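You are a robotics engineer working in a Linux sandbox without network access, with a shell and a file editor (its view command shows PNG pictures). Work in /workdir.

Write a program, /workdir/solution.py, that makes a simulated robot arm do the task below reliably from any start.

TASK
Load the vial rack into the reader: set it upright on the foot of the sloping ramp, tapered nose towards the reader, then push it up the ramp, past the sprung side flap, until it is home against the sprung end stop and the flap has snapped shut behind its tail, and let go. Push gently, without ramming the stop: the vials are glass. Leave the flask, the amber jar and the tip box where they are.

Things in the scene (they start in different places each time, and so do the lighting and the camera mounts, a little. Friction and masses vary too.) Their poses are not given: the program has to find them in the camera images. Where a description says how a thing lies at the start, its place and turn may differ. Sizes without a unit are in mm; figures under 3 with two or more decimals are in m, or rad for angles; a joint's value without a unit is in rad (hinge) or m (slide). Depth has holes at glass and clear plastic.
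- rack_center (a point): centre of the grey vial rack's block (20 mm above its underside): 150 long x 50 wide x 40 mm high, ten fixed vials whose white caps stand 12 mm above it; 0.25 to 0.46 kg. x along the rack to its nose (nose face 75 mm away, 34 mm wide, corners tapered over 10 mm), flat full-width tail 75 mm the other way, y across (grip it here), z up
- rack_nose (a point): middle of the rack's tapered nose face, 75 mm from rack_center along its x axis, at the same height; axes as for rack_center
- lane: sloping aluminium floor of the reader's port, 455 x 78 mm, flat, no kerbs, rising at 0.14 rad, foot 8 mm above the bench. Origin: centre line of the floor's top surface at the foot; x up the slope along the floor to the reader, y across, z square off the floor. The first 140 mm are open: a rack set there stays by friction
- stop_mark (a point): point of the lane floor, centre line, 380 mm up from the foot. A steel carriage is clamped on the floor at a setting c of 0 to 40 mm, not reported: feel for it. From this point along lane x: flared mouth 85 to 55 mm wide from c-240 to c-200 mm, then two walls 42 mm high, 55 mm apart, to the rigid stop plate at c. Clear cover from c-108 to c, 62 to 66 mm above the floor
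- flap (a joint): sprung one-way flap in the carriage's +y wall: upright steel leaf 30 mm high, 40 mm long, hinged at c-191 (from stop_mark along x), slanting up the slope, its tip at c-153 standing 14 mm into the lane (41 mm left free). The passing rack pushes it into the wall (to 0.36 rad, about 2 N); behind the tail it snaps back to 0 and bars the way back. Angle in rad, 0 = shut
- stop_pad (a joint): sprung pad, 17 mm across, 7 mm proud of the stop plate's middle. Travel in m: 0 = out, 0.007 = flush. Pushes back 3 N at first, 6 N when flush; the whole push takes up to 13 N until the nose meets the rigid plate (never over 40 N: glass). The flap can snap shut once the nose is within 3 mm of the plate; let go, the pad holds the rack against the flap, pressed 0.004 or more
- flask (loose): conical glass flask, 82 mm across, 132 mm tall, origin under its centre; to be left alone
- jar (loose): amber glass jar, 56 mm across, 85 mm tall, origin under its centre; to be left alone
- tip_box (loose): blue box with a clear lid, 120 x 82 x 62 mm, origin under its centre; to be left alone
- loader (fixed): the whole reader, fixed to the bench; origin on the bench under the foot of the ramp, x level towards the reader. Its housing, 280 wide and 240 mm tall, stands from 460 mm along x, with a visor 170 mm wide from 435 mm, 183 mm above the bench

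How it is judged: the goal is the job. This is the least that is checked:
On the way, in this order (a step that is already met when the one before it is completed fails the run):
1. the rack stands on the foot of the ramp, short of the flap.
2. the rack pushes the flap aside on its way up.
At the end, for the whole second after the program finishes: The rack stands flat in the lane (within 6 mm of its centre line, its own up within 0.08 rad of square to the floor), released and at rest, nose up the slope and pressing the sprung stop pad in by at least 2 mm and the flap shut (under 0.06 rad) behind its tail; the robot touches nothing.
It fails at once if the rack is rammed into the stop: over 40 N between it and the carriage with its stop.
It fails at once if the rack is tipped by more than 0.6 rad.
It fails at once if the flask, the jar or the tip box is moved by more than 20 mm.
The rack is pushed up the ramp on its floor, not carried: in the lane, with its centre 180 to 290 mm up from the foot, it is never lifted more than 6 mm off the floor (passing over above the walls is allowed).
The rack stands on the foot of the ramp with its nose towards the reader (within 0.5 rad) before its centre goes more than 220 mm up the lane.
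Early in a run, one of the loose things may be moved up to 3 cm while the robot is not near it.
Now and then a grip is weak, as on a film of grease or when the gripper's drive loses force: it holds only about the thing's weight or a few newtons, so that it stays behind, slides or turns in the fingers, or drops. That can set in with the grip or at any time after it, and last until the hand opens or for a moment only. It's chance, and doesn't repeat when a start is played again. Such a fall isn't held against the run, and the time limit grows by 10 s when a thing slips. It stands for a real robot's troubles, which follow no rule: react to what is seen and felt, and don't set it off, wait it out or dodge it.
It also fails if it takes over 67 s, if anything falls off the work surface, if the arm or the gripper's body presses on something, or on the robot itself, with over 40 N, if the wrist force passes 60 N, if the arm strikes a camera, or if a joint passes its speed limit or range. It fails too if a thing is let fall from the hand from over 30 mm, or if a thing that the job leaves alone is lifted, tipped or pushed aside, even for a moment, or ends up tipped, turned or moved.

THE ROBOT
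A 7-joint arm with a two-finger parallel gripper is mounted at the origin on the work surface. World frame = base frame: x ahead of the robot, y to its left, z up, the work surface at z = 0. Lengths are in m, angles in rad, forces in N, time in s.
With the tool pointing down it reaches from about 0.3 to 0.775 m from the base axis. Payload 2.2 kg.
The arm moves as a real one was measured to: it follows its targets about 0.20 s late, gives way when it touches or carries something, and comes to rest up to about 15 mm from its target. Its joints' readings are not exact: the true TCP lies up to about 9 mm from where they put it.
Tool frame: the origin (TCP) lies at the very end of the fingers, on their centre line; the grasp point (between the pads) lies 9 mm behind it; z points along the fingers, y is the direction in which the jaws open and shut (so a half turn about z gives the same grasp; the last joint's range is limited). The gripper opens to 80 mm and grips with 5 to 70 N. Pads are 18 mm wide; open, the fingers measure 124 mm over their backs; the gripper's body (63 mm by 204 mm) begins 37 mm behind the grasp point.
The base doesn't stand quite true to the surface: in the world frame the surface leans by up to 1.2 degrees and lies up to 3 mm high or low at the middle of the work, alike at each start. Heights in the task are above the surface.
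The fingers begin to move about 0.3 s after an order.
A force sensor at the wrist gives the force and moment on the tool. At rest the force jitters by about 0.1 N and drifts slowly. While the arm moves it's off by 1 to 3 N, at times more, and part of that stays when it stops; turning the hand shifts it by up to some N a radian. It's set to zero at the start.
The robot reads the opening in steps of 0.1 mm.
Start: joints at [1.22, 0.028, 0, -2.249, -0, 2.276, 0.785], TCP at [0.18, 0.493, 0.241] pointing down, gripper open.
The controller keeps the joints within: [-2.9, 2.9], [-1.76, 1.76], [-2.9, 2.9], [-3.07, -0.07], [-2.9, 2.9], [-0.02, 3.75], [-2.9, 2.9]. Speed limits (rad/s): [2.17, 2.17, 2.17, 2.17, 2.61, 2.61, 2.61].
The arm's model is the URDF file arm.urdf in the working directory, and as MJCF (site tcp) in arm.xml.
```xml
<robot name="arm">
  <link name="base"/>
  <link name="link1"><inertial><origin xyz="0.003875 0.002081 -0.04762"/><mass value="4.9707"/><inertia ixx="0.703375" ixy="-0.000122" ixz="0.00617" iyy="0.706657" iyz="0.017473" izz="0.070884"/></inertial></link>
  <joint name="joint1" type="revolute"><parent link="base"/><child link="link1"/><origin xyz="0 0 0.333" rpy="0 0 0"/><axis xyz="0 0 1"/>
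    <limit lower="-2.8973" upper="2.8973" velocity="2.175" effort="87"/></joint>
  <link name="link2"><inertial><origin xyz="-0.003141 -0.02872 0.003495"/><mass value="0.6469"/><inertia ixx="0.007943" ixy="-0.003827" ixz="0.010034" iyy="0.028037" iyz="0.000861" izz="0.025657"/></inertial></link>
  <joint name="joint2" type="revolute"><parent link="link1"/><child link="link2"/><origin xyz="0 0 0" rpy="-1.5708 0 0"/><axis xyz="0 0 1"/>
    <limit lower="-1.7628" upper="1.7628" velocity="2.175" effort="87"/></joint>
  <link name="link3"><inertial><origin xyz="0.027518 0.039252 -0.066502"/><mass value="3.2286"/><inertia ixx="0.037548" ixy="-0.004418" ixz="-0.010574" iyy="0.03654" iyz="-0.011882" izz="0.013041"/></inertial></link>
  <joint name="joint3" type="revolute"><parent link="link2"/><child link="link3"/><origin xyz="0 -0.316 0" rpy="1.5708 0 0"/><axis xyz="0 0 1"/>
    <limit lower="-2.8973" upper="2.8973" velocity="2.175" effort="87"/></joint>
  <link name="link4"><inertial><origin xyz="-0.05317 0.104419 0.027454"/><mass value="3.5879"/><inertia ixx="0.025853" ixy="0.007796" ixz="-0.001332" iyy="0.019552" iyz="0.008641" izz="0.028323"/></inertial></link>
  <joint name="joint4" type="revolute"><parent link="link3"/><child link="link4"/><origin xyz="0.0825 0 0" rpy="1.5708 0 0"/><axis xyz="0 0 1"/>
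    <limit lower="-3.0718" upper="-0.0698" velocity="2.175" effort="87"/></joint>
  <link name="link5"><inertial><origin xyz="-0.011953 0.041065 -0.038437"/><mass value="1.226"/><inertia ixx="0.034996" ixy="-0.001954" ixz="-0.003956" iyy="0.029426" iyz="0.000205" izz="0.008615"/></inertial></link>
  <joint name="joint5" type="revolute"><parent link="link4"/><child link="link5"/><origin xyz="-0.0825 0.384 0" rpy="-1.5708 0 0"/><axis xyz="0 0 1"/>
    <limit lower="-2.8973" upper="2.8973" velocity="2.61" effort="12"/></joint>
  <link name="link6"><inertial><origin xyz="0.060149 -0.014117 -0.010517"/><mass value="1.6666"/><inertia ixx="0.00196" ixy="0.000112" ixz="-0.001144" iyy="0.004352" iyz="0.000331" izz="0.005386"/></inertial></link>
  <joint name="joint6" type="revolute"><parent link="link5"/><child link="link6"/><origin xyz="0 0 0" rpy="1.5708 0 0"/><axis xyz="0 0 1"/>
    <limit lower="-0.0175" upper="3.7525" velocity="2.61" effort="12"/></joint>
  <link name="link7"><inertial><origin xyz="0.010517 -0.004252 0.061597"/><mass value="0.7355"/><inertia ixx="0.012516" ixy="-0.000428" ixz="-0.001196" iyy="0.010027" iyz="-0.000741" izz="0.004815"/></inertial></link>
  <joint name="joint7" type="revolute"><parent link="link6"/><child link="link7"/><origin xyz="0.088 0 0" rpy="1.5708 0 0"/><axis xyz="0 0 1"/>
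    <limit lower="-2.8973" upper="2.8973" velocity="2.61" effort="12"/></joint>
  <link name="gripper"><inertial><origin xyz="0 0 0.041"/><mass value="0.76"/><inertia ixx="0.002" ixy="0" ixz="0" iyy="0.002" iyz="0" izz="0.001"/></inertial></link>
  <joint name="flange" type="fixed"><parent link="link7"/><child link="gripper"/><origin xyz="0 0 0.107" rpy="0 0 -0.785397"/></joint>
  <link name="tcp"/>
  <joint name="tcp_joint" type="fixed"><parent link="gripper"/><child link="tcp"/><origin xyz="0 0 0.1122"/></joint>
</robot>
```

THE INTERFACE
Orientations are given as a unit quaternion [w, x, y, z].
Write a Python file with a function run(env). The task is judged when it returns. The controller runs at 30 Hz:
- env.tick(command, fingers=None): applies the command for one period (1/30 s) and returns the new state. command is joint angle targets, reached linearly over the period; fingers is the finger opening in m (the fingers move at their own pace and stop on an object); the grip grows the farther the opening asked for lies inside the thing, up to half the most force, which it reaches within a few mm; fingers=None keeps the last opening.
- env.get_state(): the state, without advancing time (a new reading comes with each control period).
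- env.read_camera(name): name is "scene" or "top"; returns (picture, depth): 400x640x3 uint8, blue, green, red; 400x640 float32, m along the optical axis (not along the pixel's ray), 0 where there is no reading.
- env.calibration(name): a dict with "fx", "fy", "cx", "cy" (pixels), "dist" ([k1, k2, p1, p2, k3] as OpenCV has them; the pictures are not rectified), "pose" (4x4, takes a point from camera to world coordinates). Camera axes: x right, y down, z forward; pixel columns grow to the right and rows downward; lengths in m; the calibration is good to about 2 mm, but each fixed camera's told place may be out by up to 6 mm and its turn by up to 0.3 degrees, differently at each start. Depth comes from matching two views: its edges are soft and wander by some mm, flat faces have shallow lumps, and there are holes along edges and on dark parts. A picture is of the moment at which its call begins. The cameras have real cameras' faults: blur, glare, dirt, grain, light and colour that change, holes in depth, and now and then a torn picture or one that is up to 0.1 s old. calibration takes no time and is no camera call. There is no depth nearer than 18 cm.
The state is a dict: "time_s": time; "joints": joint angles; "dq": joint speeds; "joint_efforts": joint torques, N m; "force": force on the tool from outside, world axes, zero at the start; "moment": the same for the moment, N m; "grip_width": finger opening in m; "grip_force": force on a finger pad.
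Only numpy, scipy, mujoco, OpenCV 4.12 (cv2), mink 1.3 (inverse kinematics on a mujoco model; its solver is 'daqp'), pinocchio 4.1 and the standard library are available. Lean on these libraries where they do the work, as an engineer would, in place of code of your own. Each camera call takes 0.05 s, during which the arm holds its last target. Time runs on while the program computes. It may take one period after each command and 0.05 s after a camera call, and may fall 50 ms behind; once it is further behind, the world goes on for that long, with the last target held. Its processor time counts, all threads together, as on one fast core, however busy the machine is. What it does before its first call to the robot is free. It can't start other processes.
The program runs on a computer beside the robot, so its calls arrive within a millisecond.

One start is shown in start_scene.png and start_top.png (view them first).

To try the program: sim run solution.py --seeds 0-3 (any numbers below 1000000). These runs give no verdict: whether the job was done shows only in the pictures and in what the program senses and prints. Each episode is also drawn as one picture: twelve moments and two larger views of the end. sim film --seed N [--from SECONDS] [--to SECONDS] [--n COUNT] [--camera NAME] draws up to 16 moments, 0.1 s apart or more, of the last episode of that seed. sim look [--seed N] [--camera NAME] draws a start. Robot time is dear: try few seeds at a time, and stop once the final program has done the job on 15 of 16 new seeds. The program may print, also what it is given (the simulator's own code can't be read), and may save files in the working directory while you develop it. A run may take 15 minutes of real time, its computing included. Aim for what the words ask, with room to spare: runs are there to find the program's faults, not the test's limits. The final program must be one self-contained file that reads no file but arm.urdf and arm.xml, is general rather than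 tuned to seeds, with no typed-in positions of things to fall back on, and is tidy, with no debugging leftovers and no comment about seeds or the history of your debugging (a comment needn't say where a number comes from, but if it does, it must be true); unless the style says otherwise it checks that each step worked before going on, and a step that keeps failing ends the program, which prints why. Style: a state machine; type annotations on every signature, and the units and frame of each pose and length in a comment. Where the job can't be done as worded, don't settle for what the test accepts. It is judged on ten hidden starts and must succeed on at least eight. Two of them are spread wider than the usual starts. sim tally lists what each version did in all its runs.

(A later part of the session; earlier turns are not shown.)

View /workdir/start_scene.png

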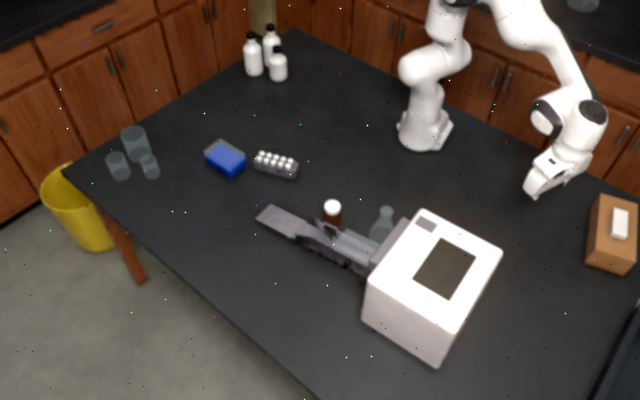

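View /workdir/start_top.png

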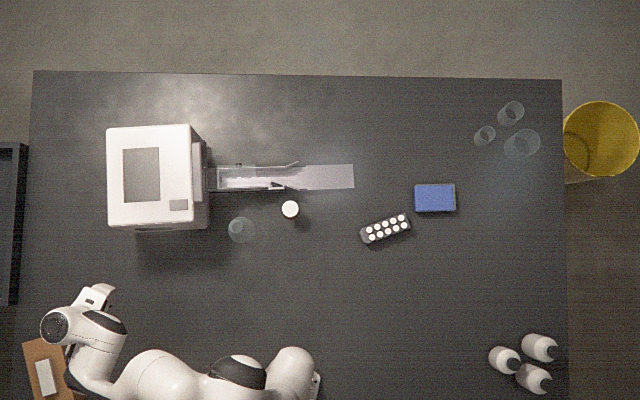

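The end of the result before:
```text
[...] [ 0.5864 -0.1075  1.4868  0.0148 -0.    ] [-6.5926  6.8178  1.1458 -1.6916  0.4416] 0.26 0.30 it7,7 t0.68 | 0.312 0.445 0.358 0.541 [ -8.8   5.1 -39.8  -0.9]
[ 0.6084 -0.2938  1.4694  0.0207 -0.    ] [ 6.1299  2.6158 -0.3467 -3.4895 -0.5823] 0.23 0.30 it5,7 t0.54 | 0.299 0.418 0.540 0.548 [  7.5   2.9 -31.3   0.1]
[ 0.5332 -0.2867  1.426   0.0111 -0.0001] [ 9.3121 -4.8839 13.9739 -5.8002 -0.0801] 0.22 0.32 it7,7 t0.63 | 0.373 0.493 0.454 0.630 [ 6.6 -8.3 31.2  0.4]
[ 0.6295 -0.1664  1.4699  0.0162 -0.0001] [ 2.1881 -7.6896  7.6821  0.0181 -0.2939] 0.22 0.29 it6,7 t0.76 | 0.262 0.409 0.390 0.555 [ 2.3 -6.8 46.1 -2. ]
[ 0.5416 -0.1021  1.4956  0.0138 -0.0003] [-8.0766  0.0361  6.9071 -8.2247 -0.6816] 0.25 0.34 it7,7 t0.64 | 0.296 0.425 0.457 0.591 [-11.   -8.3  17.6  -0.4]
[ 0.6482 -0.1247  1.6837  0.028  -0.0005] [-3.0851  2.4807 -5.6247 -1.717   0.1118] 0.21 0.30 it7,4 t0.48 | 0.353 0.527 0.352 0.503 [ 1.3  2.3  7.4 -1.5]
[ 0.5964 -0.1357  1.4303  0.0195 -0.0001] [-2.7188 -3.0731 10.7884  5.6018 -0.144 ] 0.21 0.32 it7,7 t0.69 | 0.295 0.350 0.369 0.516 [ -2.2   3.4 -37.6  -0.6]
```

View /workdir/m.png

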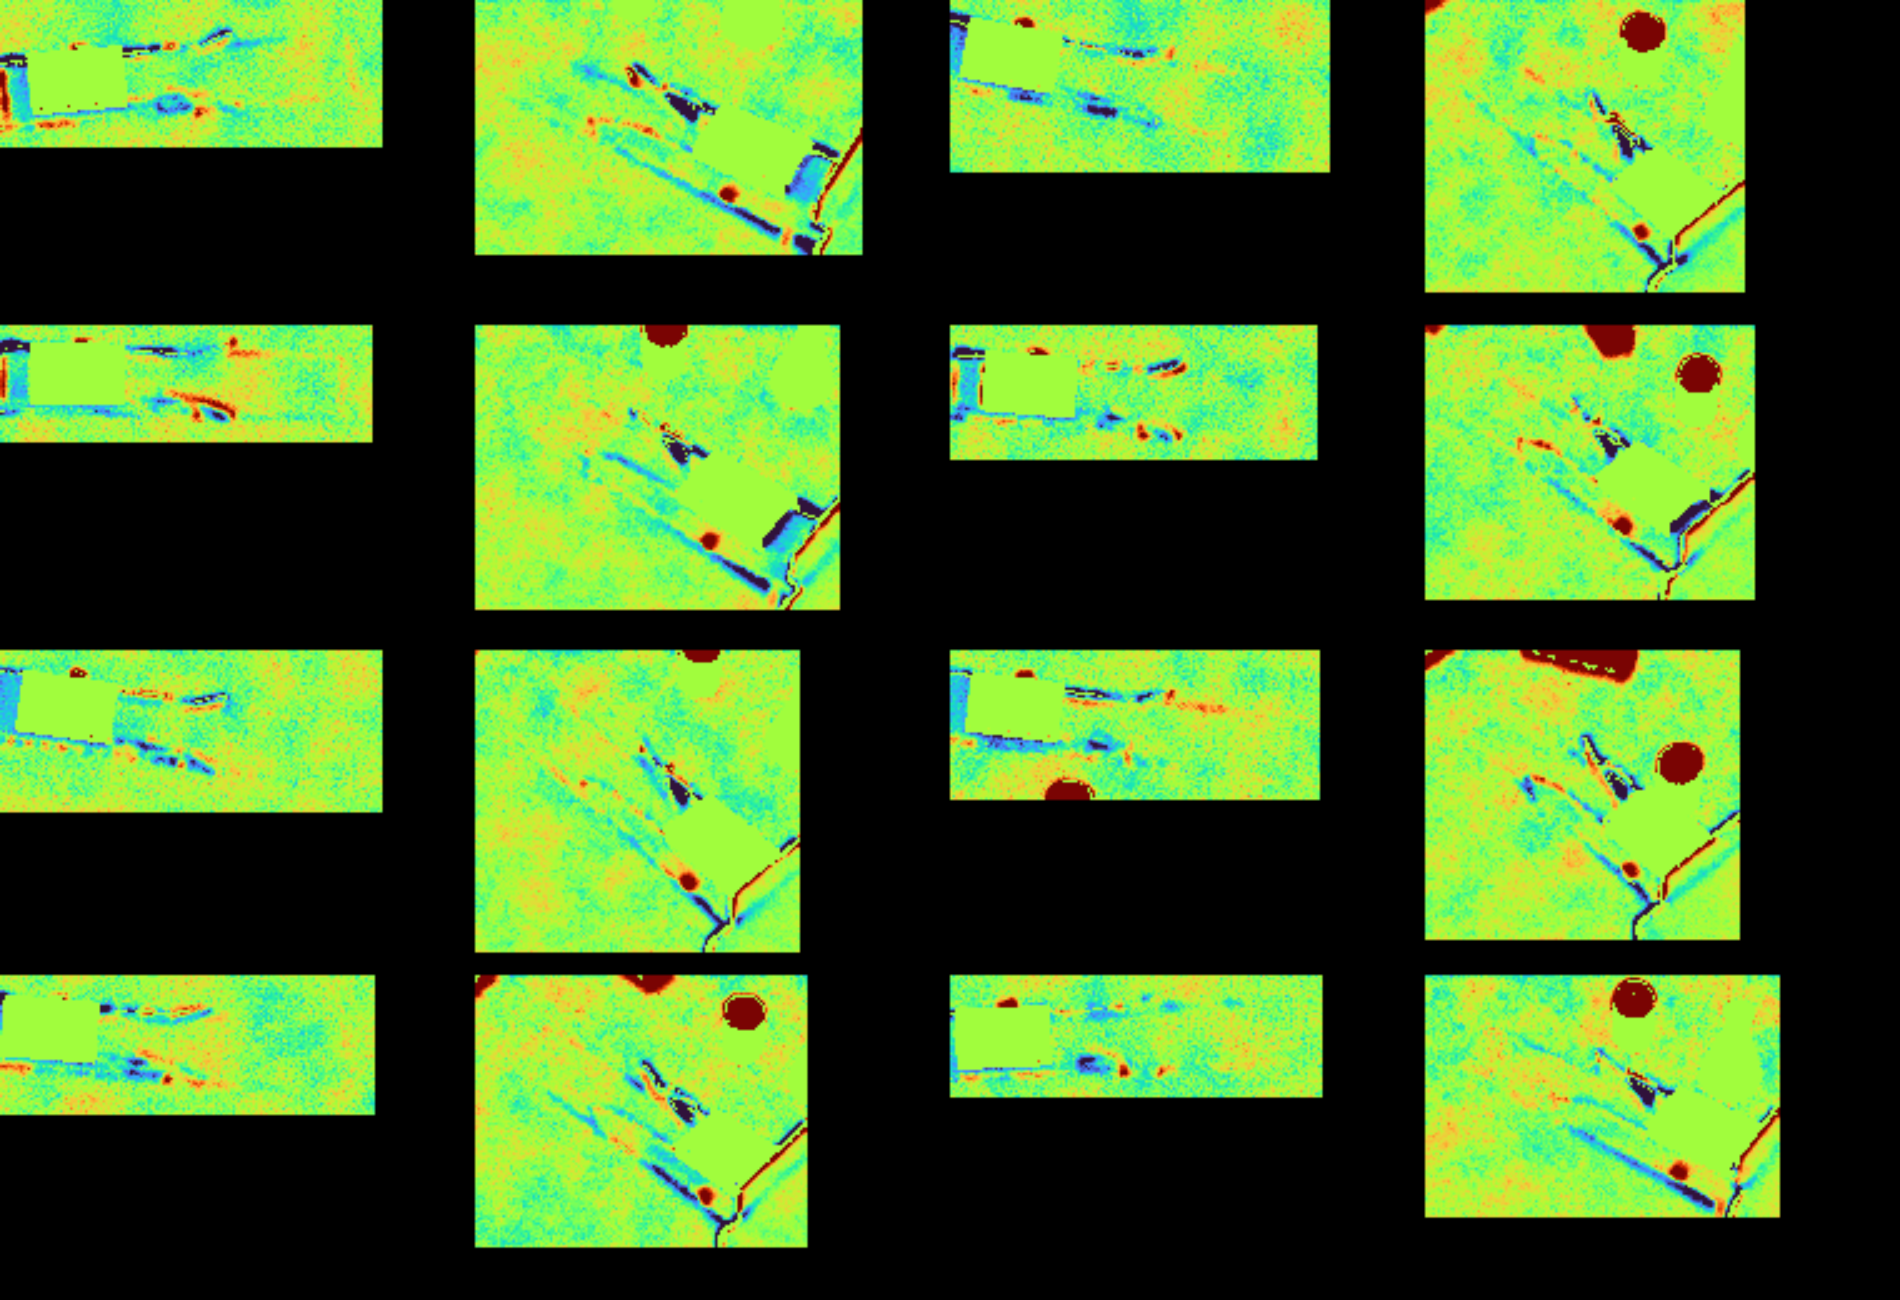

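```bash
cd /workdir; cat > exp1.py <<'E'
import numpy as np, pickle, time, mujoco, mink
from scipy.spatial.transform import Rotation as R, Slerp
def run(env):
    m=mujoco.MjModel.from_xml_path('arm.xml');cfg=mink.Configuration(m)
    q0=np.array(env.get_state()['joints']);cfg.update(q0)
    task=mink.FrameTask('tcp','site',1.,1.,lm_damping=1e-3);post=mink.PostureTask(m,np.array([0,0,1,0,0,0,0])*.03+1e-3);post.set_target(q0)
    log=[];pics={}
    def T(): return cfg.get_transform_frame_to_world('tcp','site').as_matrix()
    def tick(f=None):
        s=env.tick(cfg.q.copy(),f);log.append((cfg.q.copy(),s));return s
    def go(p,yaw,dur,lin=False,stop=None):
        A=T();Rb=R.from_euler('ZYX',[yaw,0,np.pi]);sl=Slerp([0,1],R.concatenate([R.from_matrix(A[:3,:3]),Rb]));n=int(dur*30)
        for i in range(1,n+1):
            u=i/n;u=u if lin else u**3*(10-15*u+6*u*u);B=np.eye(4);B[:3,:3]=sl(min(u,1)).as_matrix();B[:3,3]=A[:3,3]+(p-A[:3,3])*u
            task.set_target(mink.SE3.from_matrix(B))
            for _ in range(3): cfg.integrate_inplace(mink.solve_ik(cfg,[task,post],1.,'daqp'),1.)
            s=tick()
            if stop and stop(s):break
    def hold(t,f=None):
        for _ in range(int(t*30)):tick(f)
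    print(T())
    go(np.array([.42,.0,.3]),1.2,2.);go(np.array([.42,-.28,.2]),1.5,1.5);hold(1.5)
    pics['a']={n:[env.read_camera(n) for _ in range(3)] for n in('top','scene')}
    go(np.array([.42,-.275,.2]),1.5,.3);hold(1);go(np.array([.425,-.275,.2]),1.5,.3);hold(1);go(np.array([.425,-.275,.195]),1.5,.3);hold(1)
    go(np.array([.63,-.15,.16]),1.5,1.5);hold(1,0)
    go(np.array([.63,-.0,.18]),1.5,3,True);hold(1)
    pics['b']={n:[env.read_camera(n) for _ in range(3)] for n in('top','scene')}
    go(np.array([.64,-.17,.06]),1.5,1.5);hold(.7);f0=log[-1][1]['force'][2]
    go(np.array([.64,-.17,-.04]),1.5,5,True,lambda s:s['force'][2]-f0>15);hold(1);go(np.array([.64,-.17,.06]),1.5,1);hold(.5)
    pickle.dump((log,pics),open('/workdir/data/e1.pkl','wb'))
E
sim run exp1.py --seeds 0
cat > pl.py <<'E'
import numpy as np,cv2
def plot(series,fn='m.png',W=1800,H=260):
    out=[]
    for name,t,Y in series:
        Y=np.array(Y).reshape(len(t),-1);im=np.full((H,W,3),255,np.uint8);lo,hi=Y.min(),Y.max()+1e-9
        X=((t-t[0])/(t[-1]-t[0])*(W-70)+60)
        for s in range(int(t[0])+1,int(t[-1])+1):
            x=int((s-t[0])/(t[-1]-t[0])*(W-70)+60);cv2.line(im,(x,0),(x,H),(225,)*3);cv2.putText(im,str(s),(x,H-2),0,.4,(0,0,0))
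        for v in np.linspace(lo,hi,6):
            y=int(H-15-(v-lo)/(hi-lo)*(H-30));cv2.line(im,(60,y),(W,y),(225,)*3);cv2.putText(im,'%.3g'%v,(0,y),0,.4,(0,0,0))
        for j in range(Y.shape[1]):
            cv2.polylines(im,[np.c_[X,H-15-(Y[:,j]-lo)/(hi-lo)*(H-30)].astype(np.int32)],False,[(0,0,255),(0,160,0),(255,0,0),(0,160,255),(200,0,200),(200,200,0),(0,0,0)][j],1,cv2.LINE_AA)
        cv2.putText(im,name,(70,14),0,.5,(0,0,0));out.append(im)
    cv2.imwrite(fn,np.vstack(out))
import mujoco
m=mujoco.MjModel.from_xml_path('arm.xml');d=mujoco.MjData(m)
def fk(q):
    d.qpos[:]=q;mujoco.mj_kinematics(m,d);T=np.eye(4);T[:3,:3]=d.site_xmat[0].reshape(3,3);T[:3,3]=d.site_xpos[0];return T
E
cat > a1.py <<'E'
from pl import *
import pickle
log,pics=pickle.load(open('data/e1.pkl','rb'))
t=np.array([s['time_s'] for _,s in log]);qc=np.array([q for q,_ in log]);q=np.array([s['joints'] for _,s in log])
pc=np.array([fk(x)[:3,3] for x in qc]);p=np.array([fk(x)[:3,3] for x in q]);dl=lambda a,k:np.r_[np.repeat(a[:1],k,0),a[:-k]]
plot([('p',t,p),('p-pc(delayed 6) mm',t,np.clip((p-dl(pc,6))*1e3,-20,20)),('q err mrad',t,np.clip((q-dl(qc,6))*1e3,-40,40)),('F',t,[s['force'] for _,s in log]),('M',t,[s['moment'] for _,s in log]),('w',t,[s['grip_width'] for _,s in log])])
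cv2.imwrite('m2.png',cv2.resize(np.vstack([np.hstack([pics[k][n][1][0][20:320,130:530] for n in('top','scene')]) for k in 'ab']),None,fx=2.2,fy=2.2,interpolation=cv2.INTER_CUBIC))
E
python a1.py
```

View /workdir/m.png

View /workdir/m2.png

```text
seed 0: ran (25.63 s)
  peaks (forces smoothed over 0.04 s; joint_speed as a share of its limit): {'wrist_N': 17.08, 'joint_speed': 0.6}
  printed:
    [[ 3.43799996e-01  9.39042897e-01 -6.32967140e-06  1.80565108e-01]
     [ 9.39042897e-01 -3.43799996e-01 -5.30368304e-07  4.93209639e-01]
     [-2.67417959e-06 -5.76149235e-06 -1.00000000e+00  2.41145173e-01]
     [ 0.00000000e+00  0.00000000e+00  0.00000000e+00  1.00000000e+00]]
seed 0 drawn, picture: /workdir/pics/film_17_0.png
1 run
```

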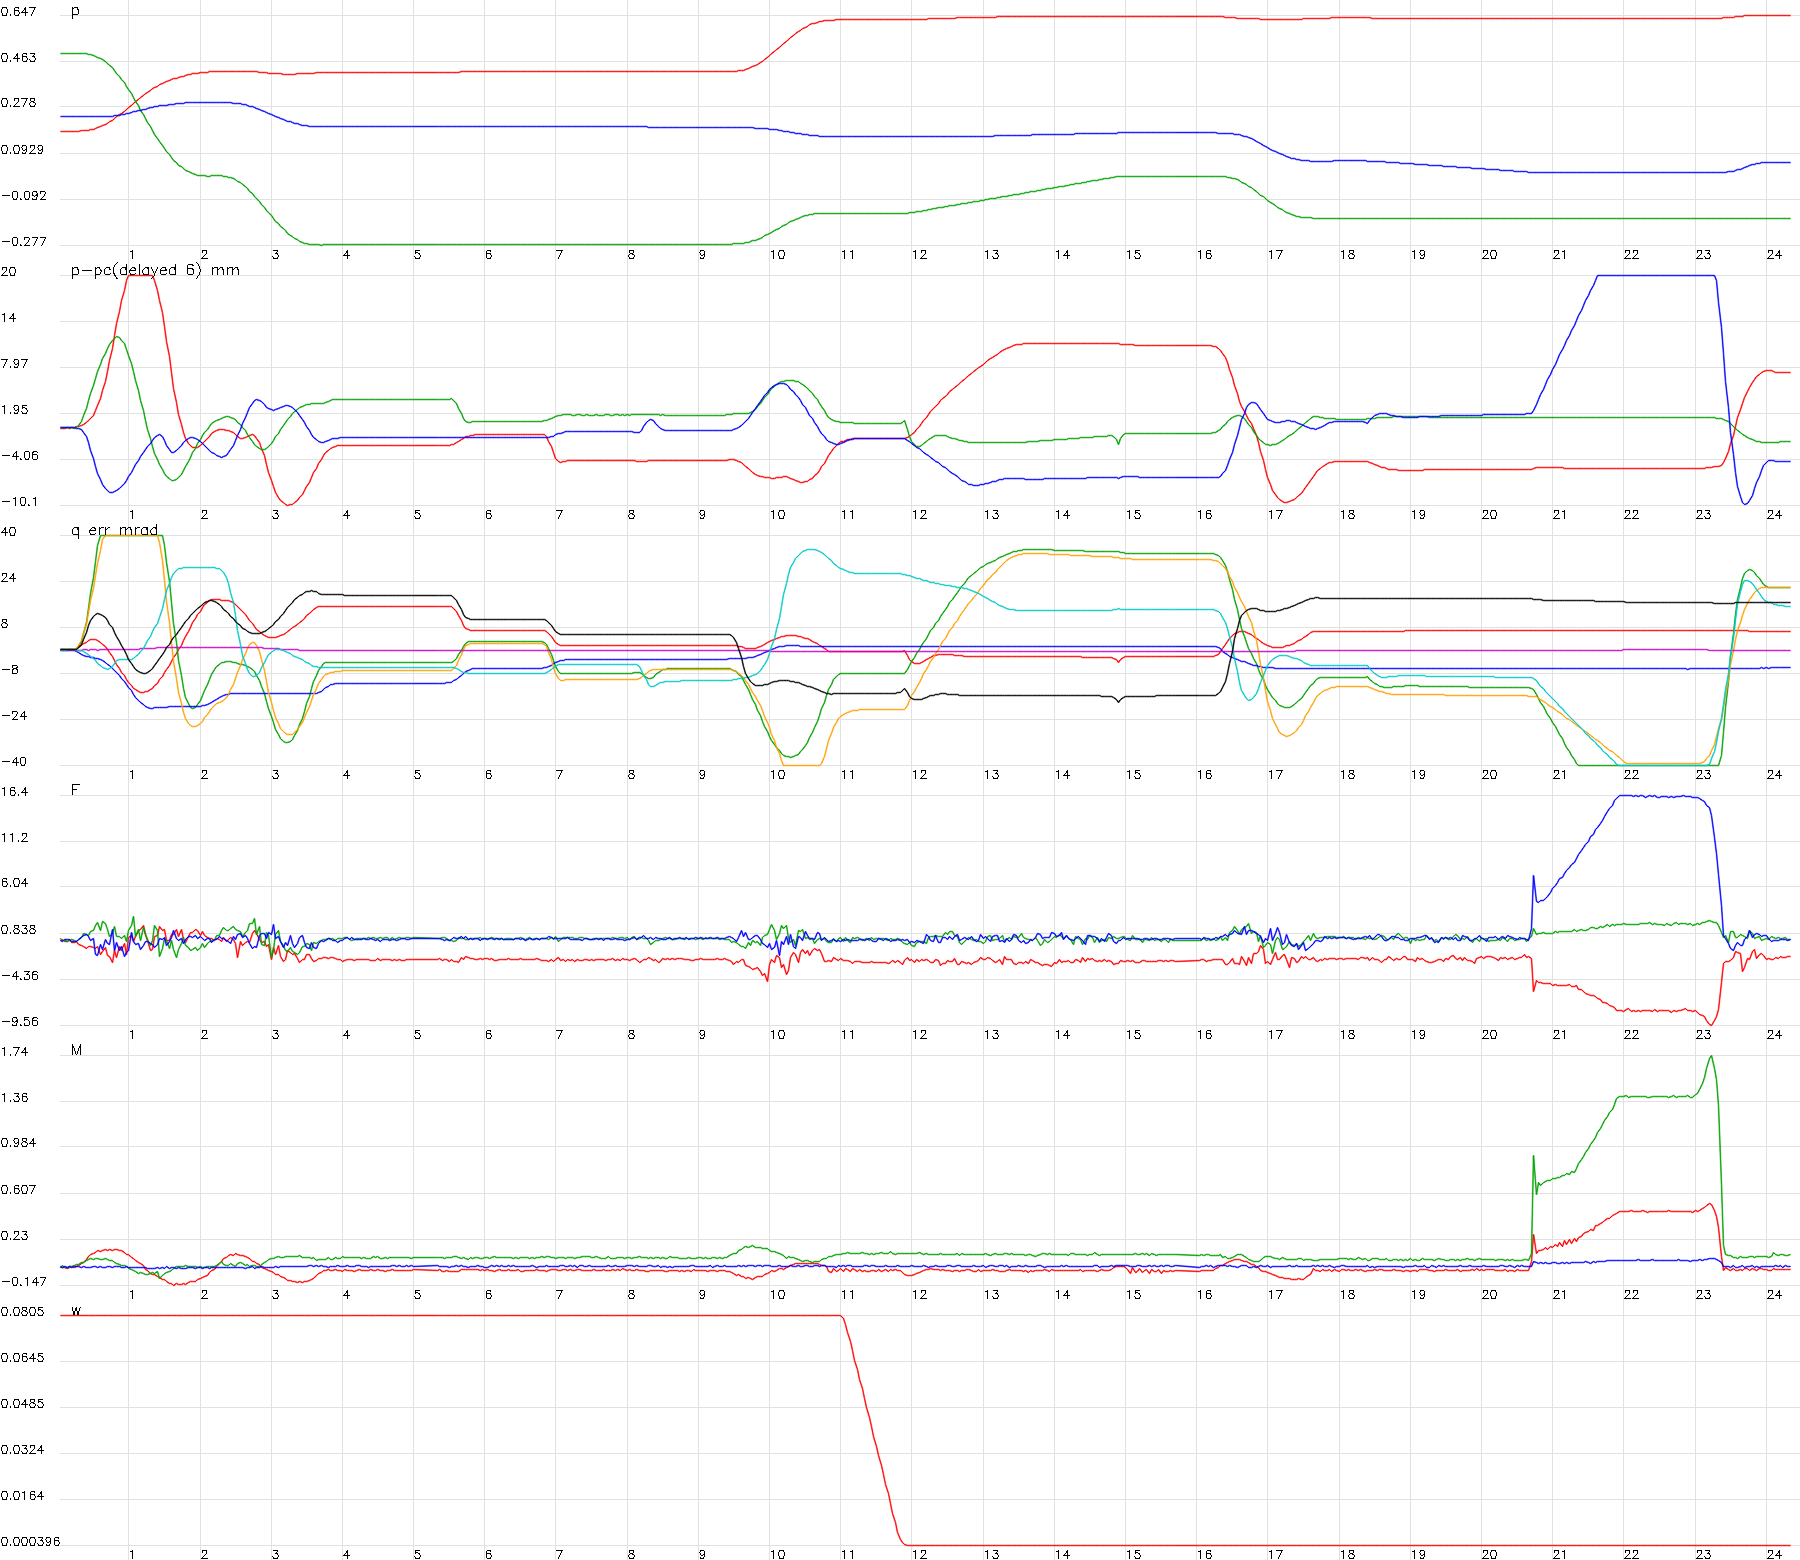

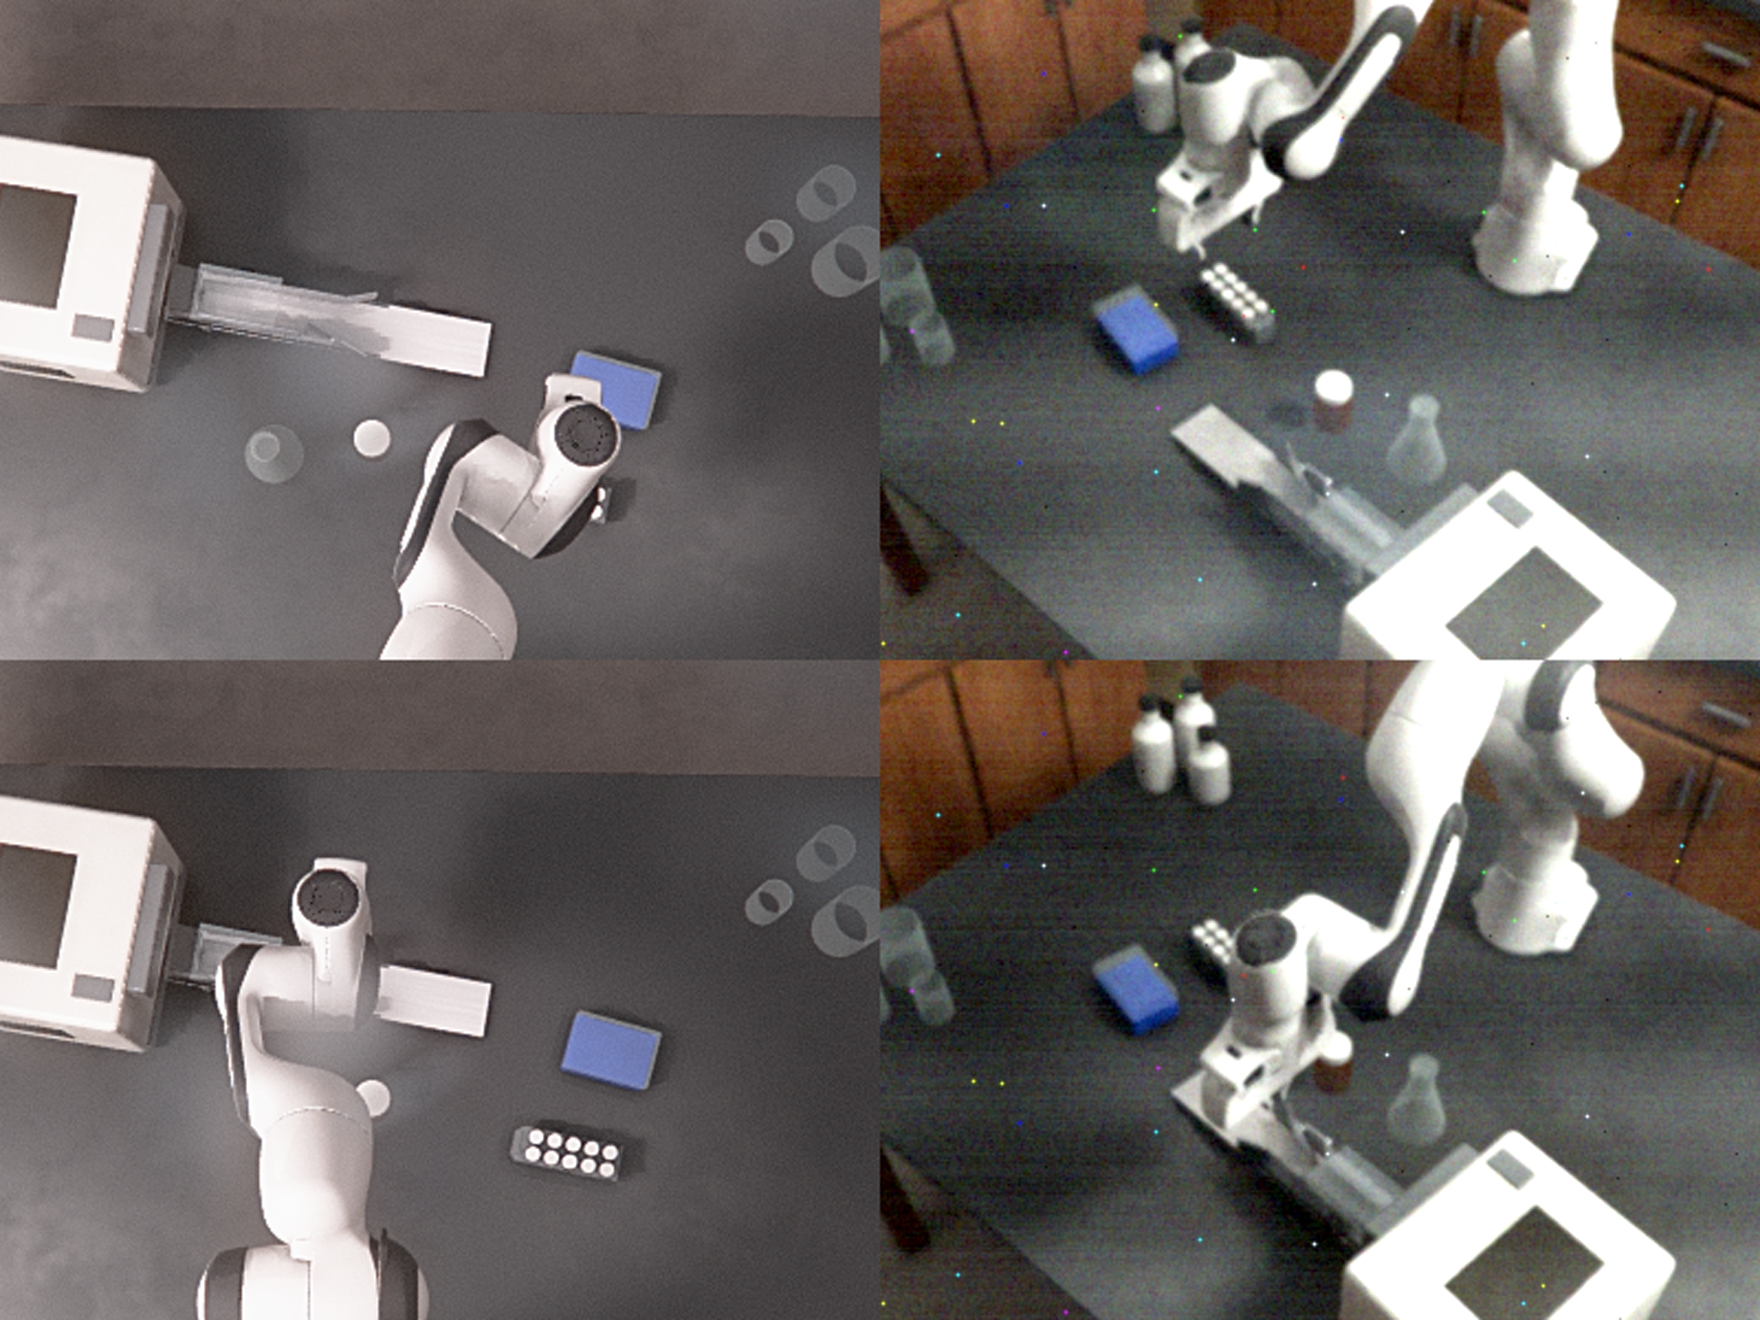

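```bash
cd /workdir; cat > a2.py <<'E'
from pl import *
import pickle
from scipy.optimize import least_squares
np.set_printoptions(precision=3,suppress=True,linewidth=200)
log,pics=pickle.load(open('data/e1.pkl','rb'))
t=np.array([s['time_s'] for _,s in log]);qc=np.array([q for q,_ in log]);q=np.array([s['joints'] for _,s in log]);dq=np.array([s['dq'] for _,s in log]);tau=np.array([s['joint_efforts'] for _,s in log])
def sim(x,n=600):
    Kq,Dq,fr=x[:7],x[7:14],x[14:21];Kx=np.repeat(x[21:23],3);Dx=np.repeat(x[23:25],3);dl=x[25]
    m.dof_frictionloss[:]=fr;m.opt.timestep=1/300;m.opt.gravity[:]=0;m.dof_damping[:]=Dq;m.opt.integrator=3;m.dof_solimp[:,:2]=.99;m.dof_solref[:,0]=.007
    mujoco.mj_resetData(m,d);d.qpos[:]=q[0];J=np.zeros((6,7));out=[]
    T=(np.arange(n*10)+1)/10-1-dl*30;Q=np.stack([np.interp(T,np.arange(len(qc)),qc[:,j]) for j in range(7)],1)
    for i in range(n*10):
        mujoco.mj_step1(m,d);mujoco.mj_jacSite(m,d,J[:3],J[3:],0);e=Q[i]-d.qpos
        d.qfrc_applied[:]=Kq*e+J.T@(Kx*(J@e)-Dx*(J@d.qvel));mujoco.mj_step2(m,d)
        if i%10==9:out.append(d.qpos.copy())
    return np.array(out)
x0=np.array([40,30,50,25,35,25,10,4,6,5,5,3,2,1,.8,.8,.8,.8,.4,.4,.3,400,15,37,2,.03])
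print(np.std(sim(x0)-q[:600],0)*1e3)
r=least_squares(lambda z:np.r_[(sim(x0*np.exp(z))-q[:600]).ravel(),.02*z],np.zeros(26),diff_step=None,jac='2-point',max_nfev=15)
x=x0*np.exp(r.x);print(x);print(np.std(sim(x)-q[:600],0)*1e3);np.save('data/arm.npy',x)
dl=lambda a,k:np.r_[np.repeat(a[:1],k,0),a[:-k]]
plot([('real',t[:600],(q-dl(qc,6))[:600]*1e3),('sim',t[:600],(sim(x)-dl(qc,6)[:600])*1e3)],H=450)
E
time python a2.py
```

View /workdir/m.png

```text
[16.868 13.478  5.403 11.04   2.259 11.839 17.939]
[ 14.761  10.98   24.113  14.736  32.858  29.721   9.033   2.946   3.395   4.937   3.568   3.028   4.149   1.724   0.357   0.321   0.529   0.796   1.038   0.743   0.555 217.633  25.396  27.404
   4.389   0.019]
[2.015 5.552 1.588 4.736 0.419 2.874 1.858]

real	0m23.774s
user	0m26.938s
sys	0m0.136s
```

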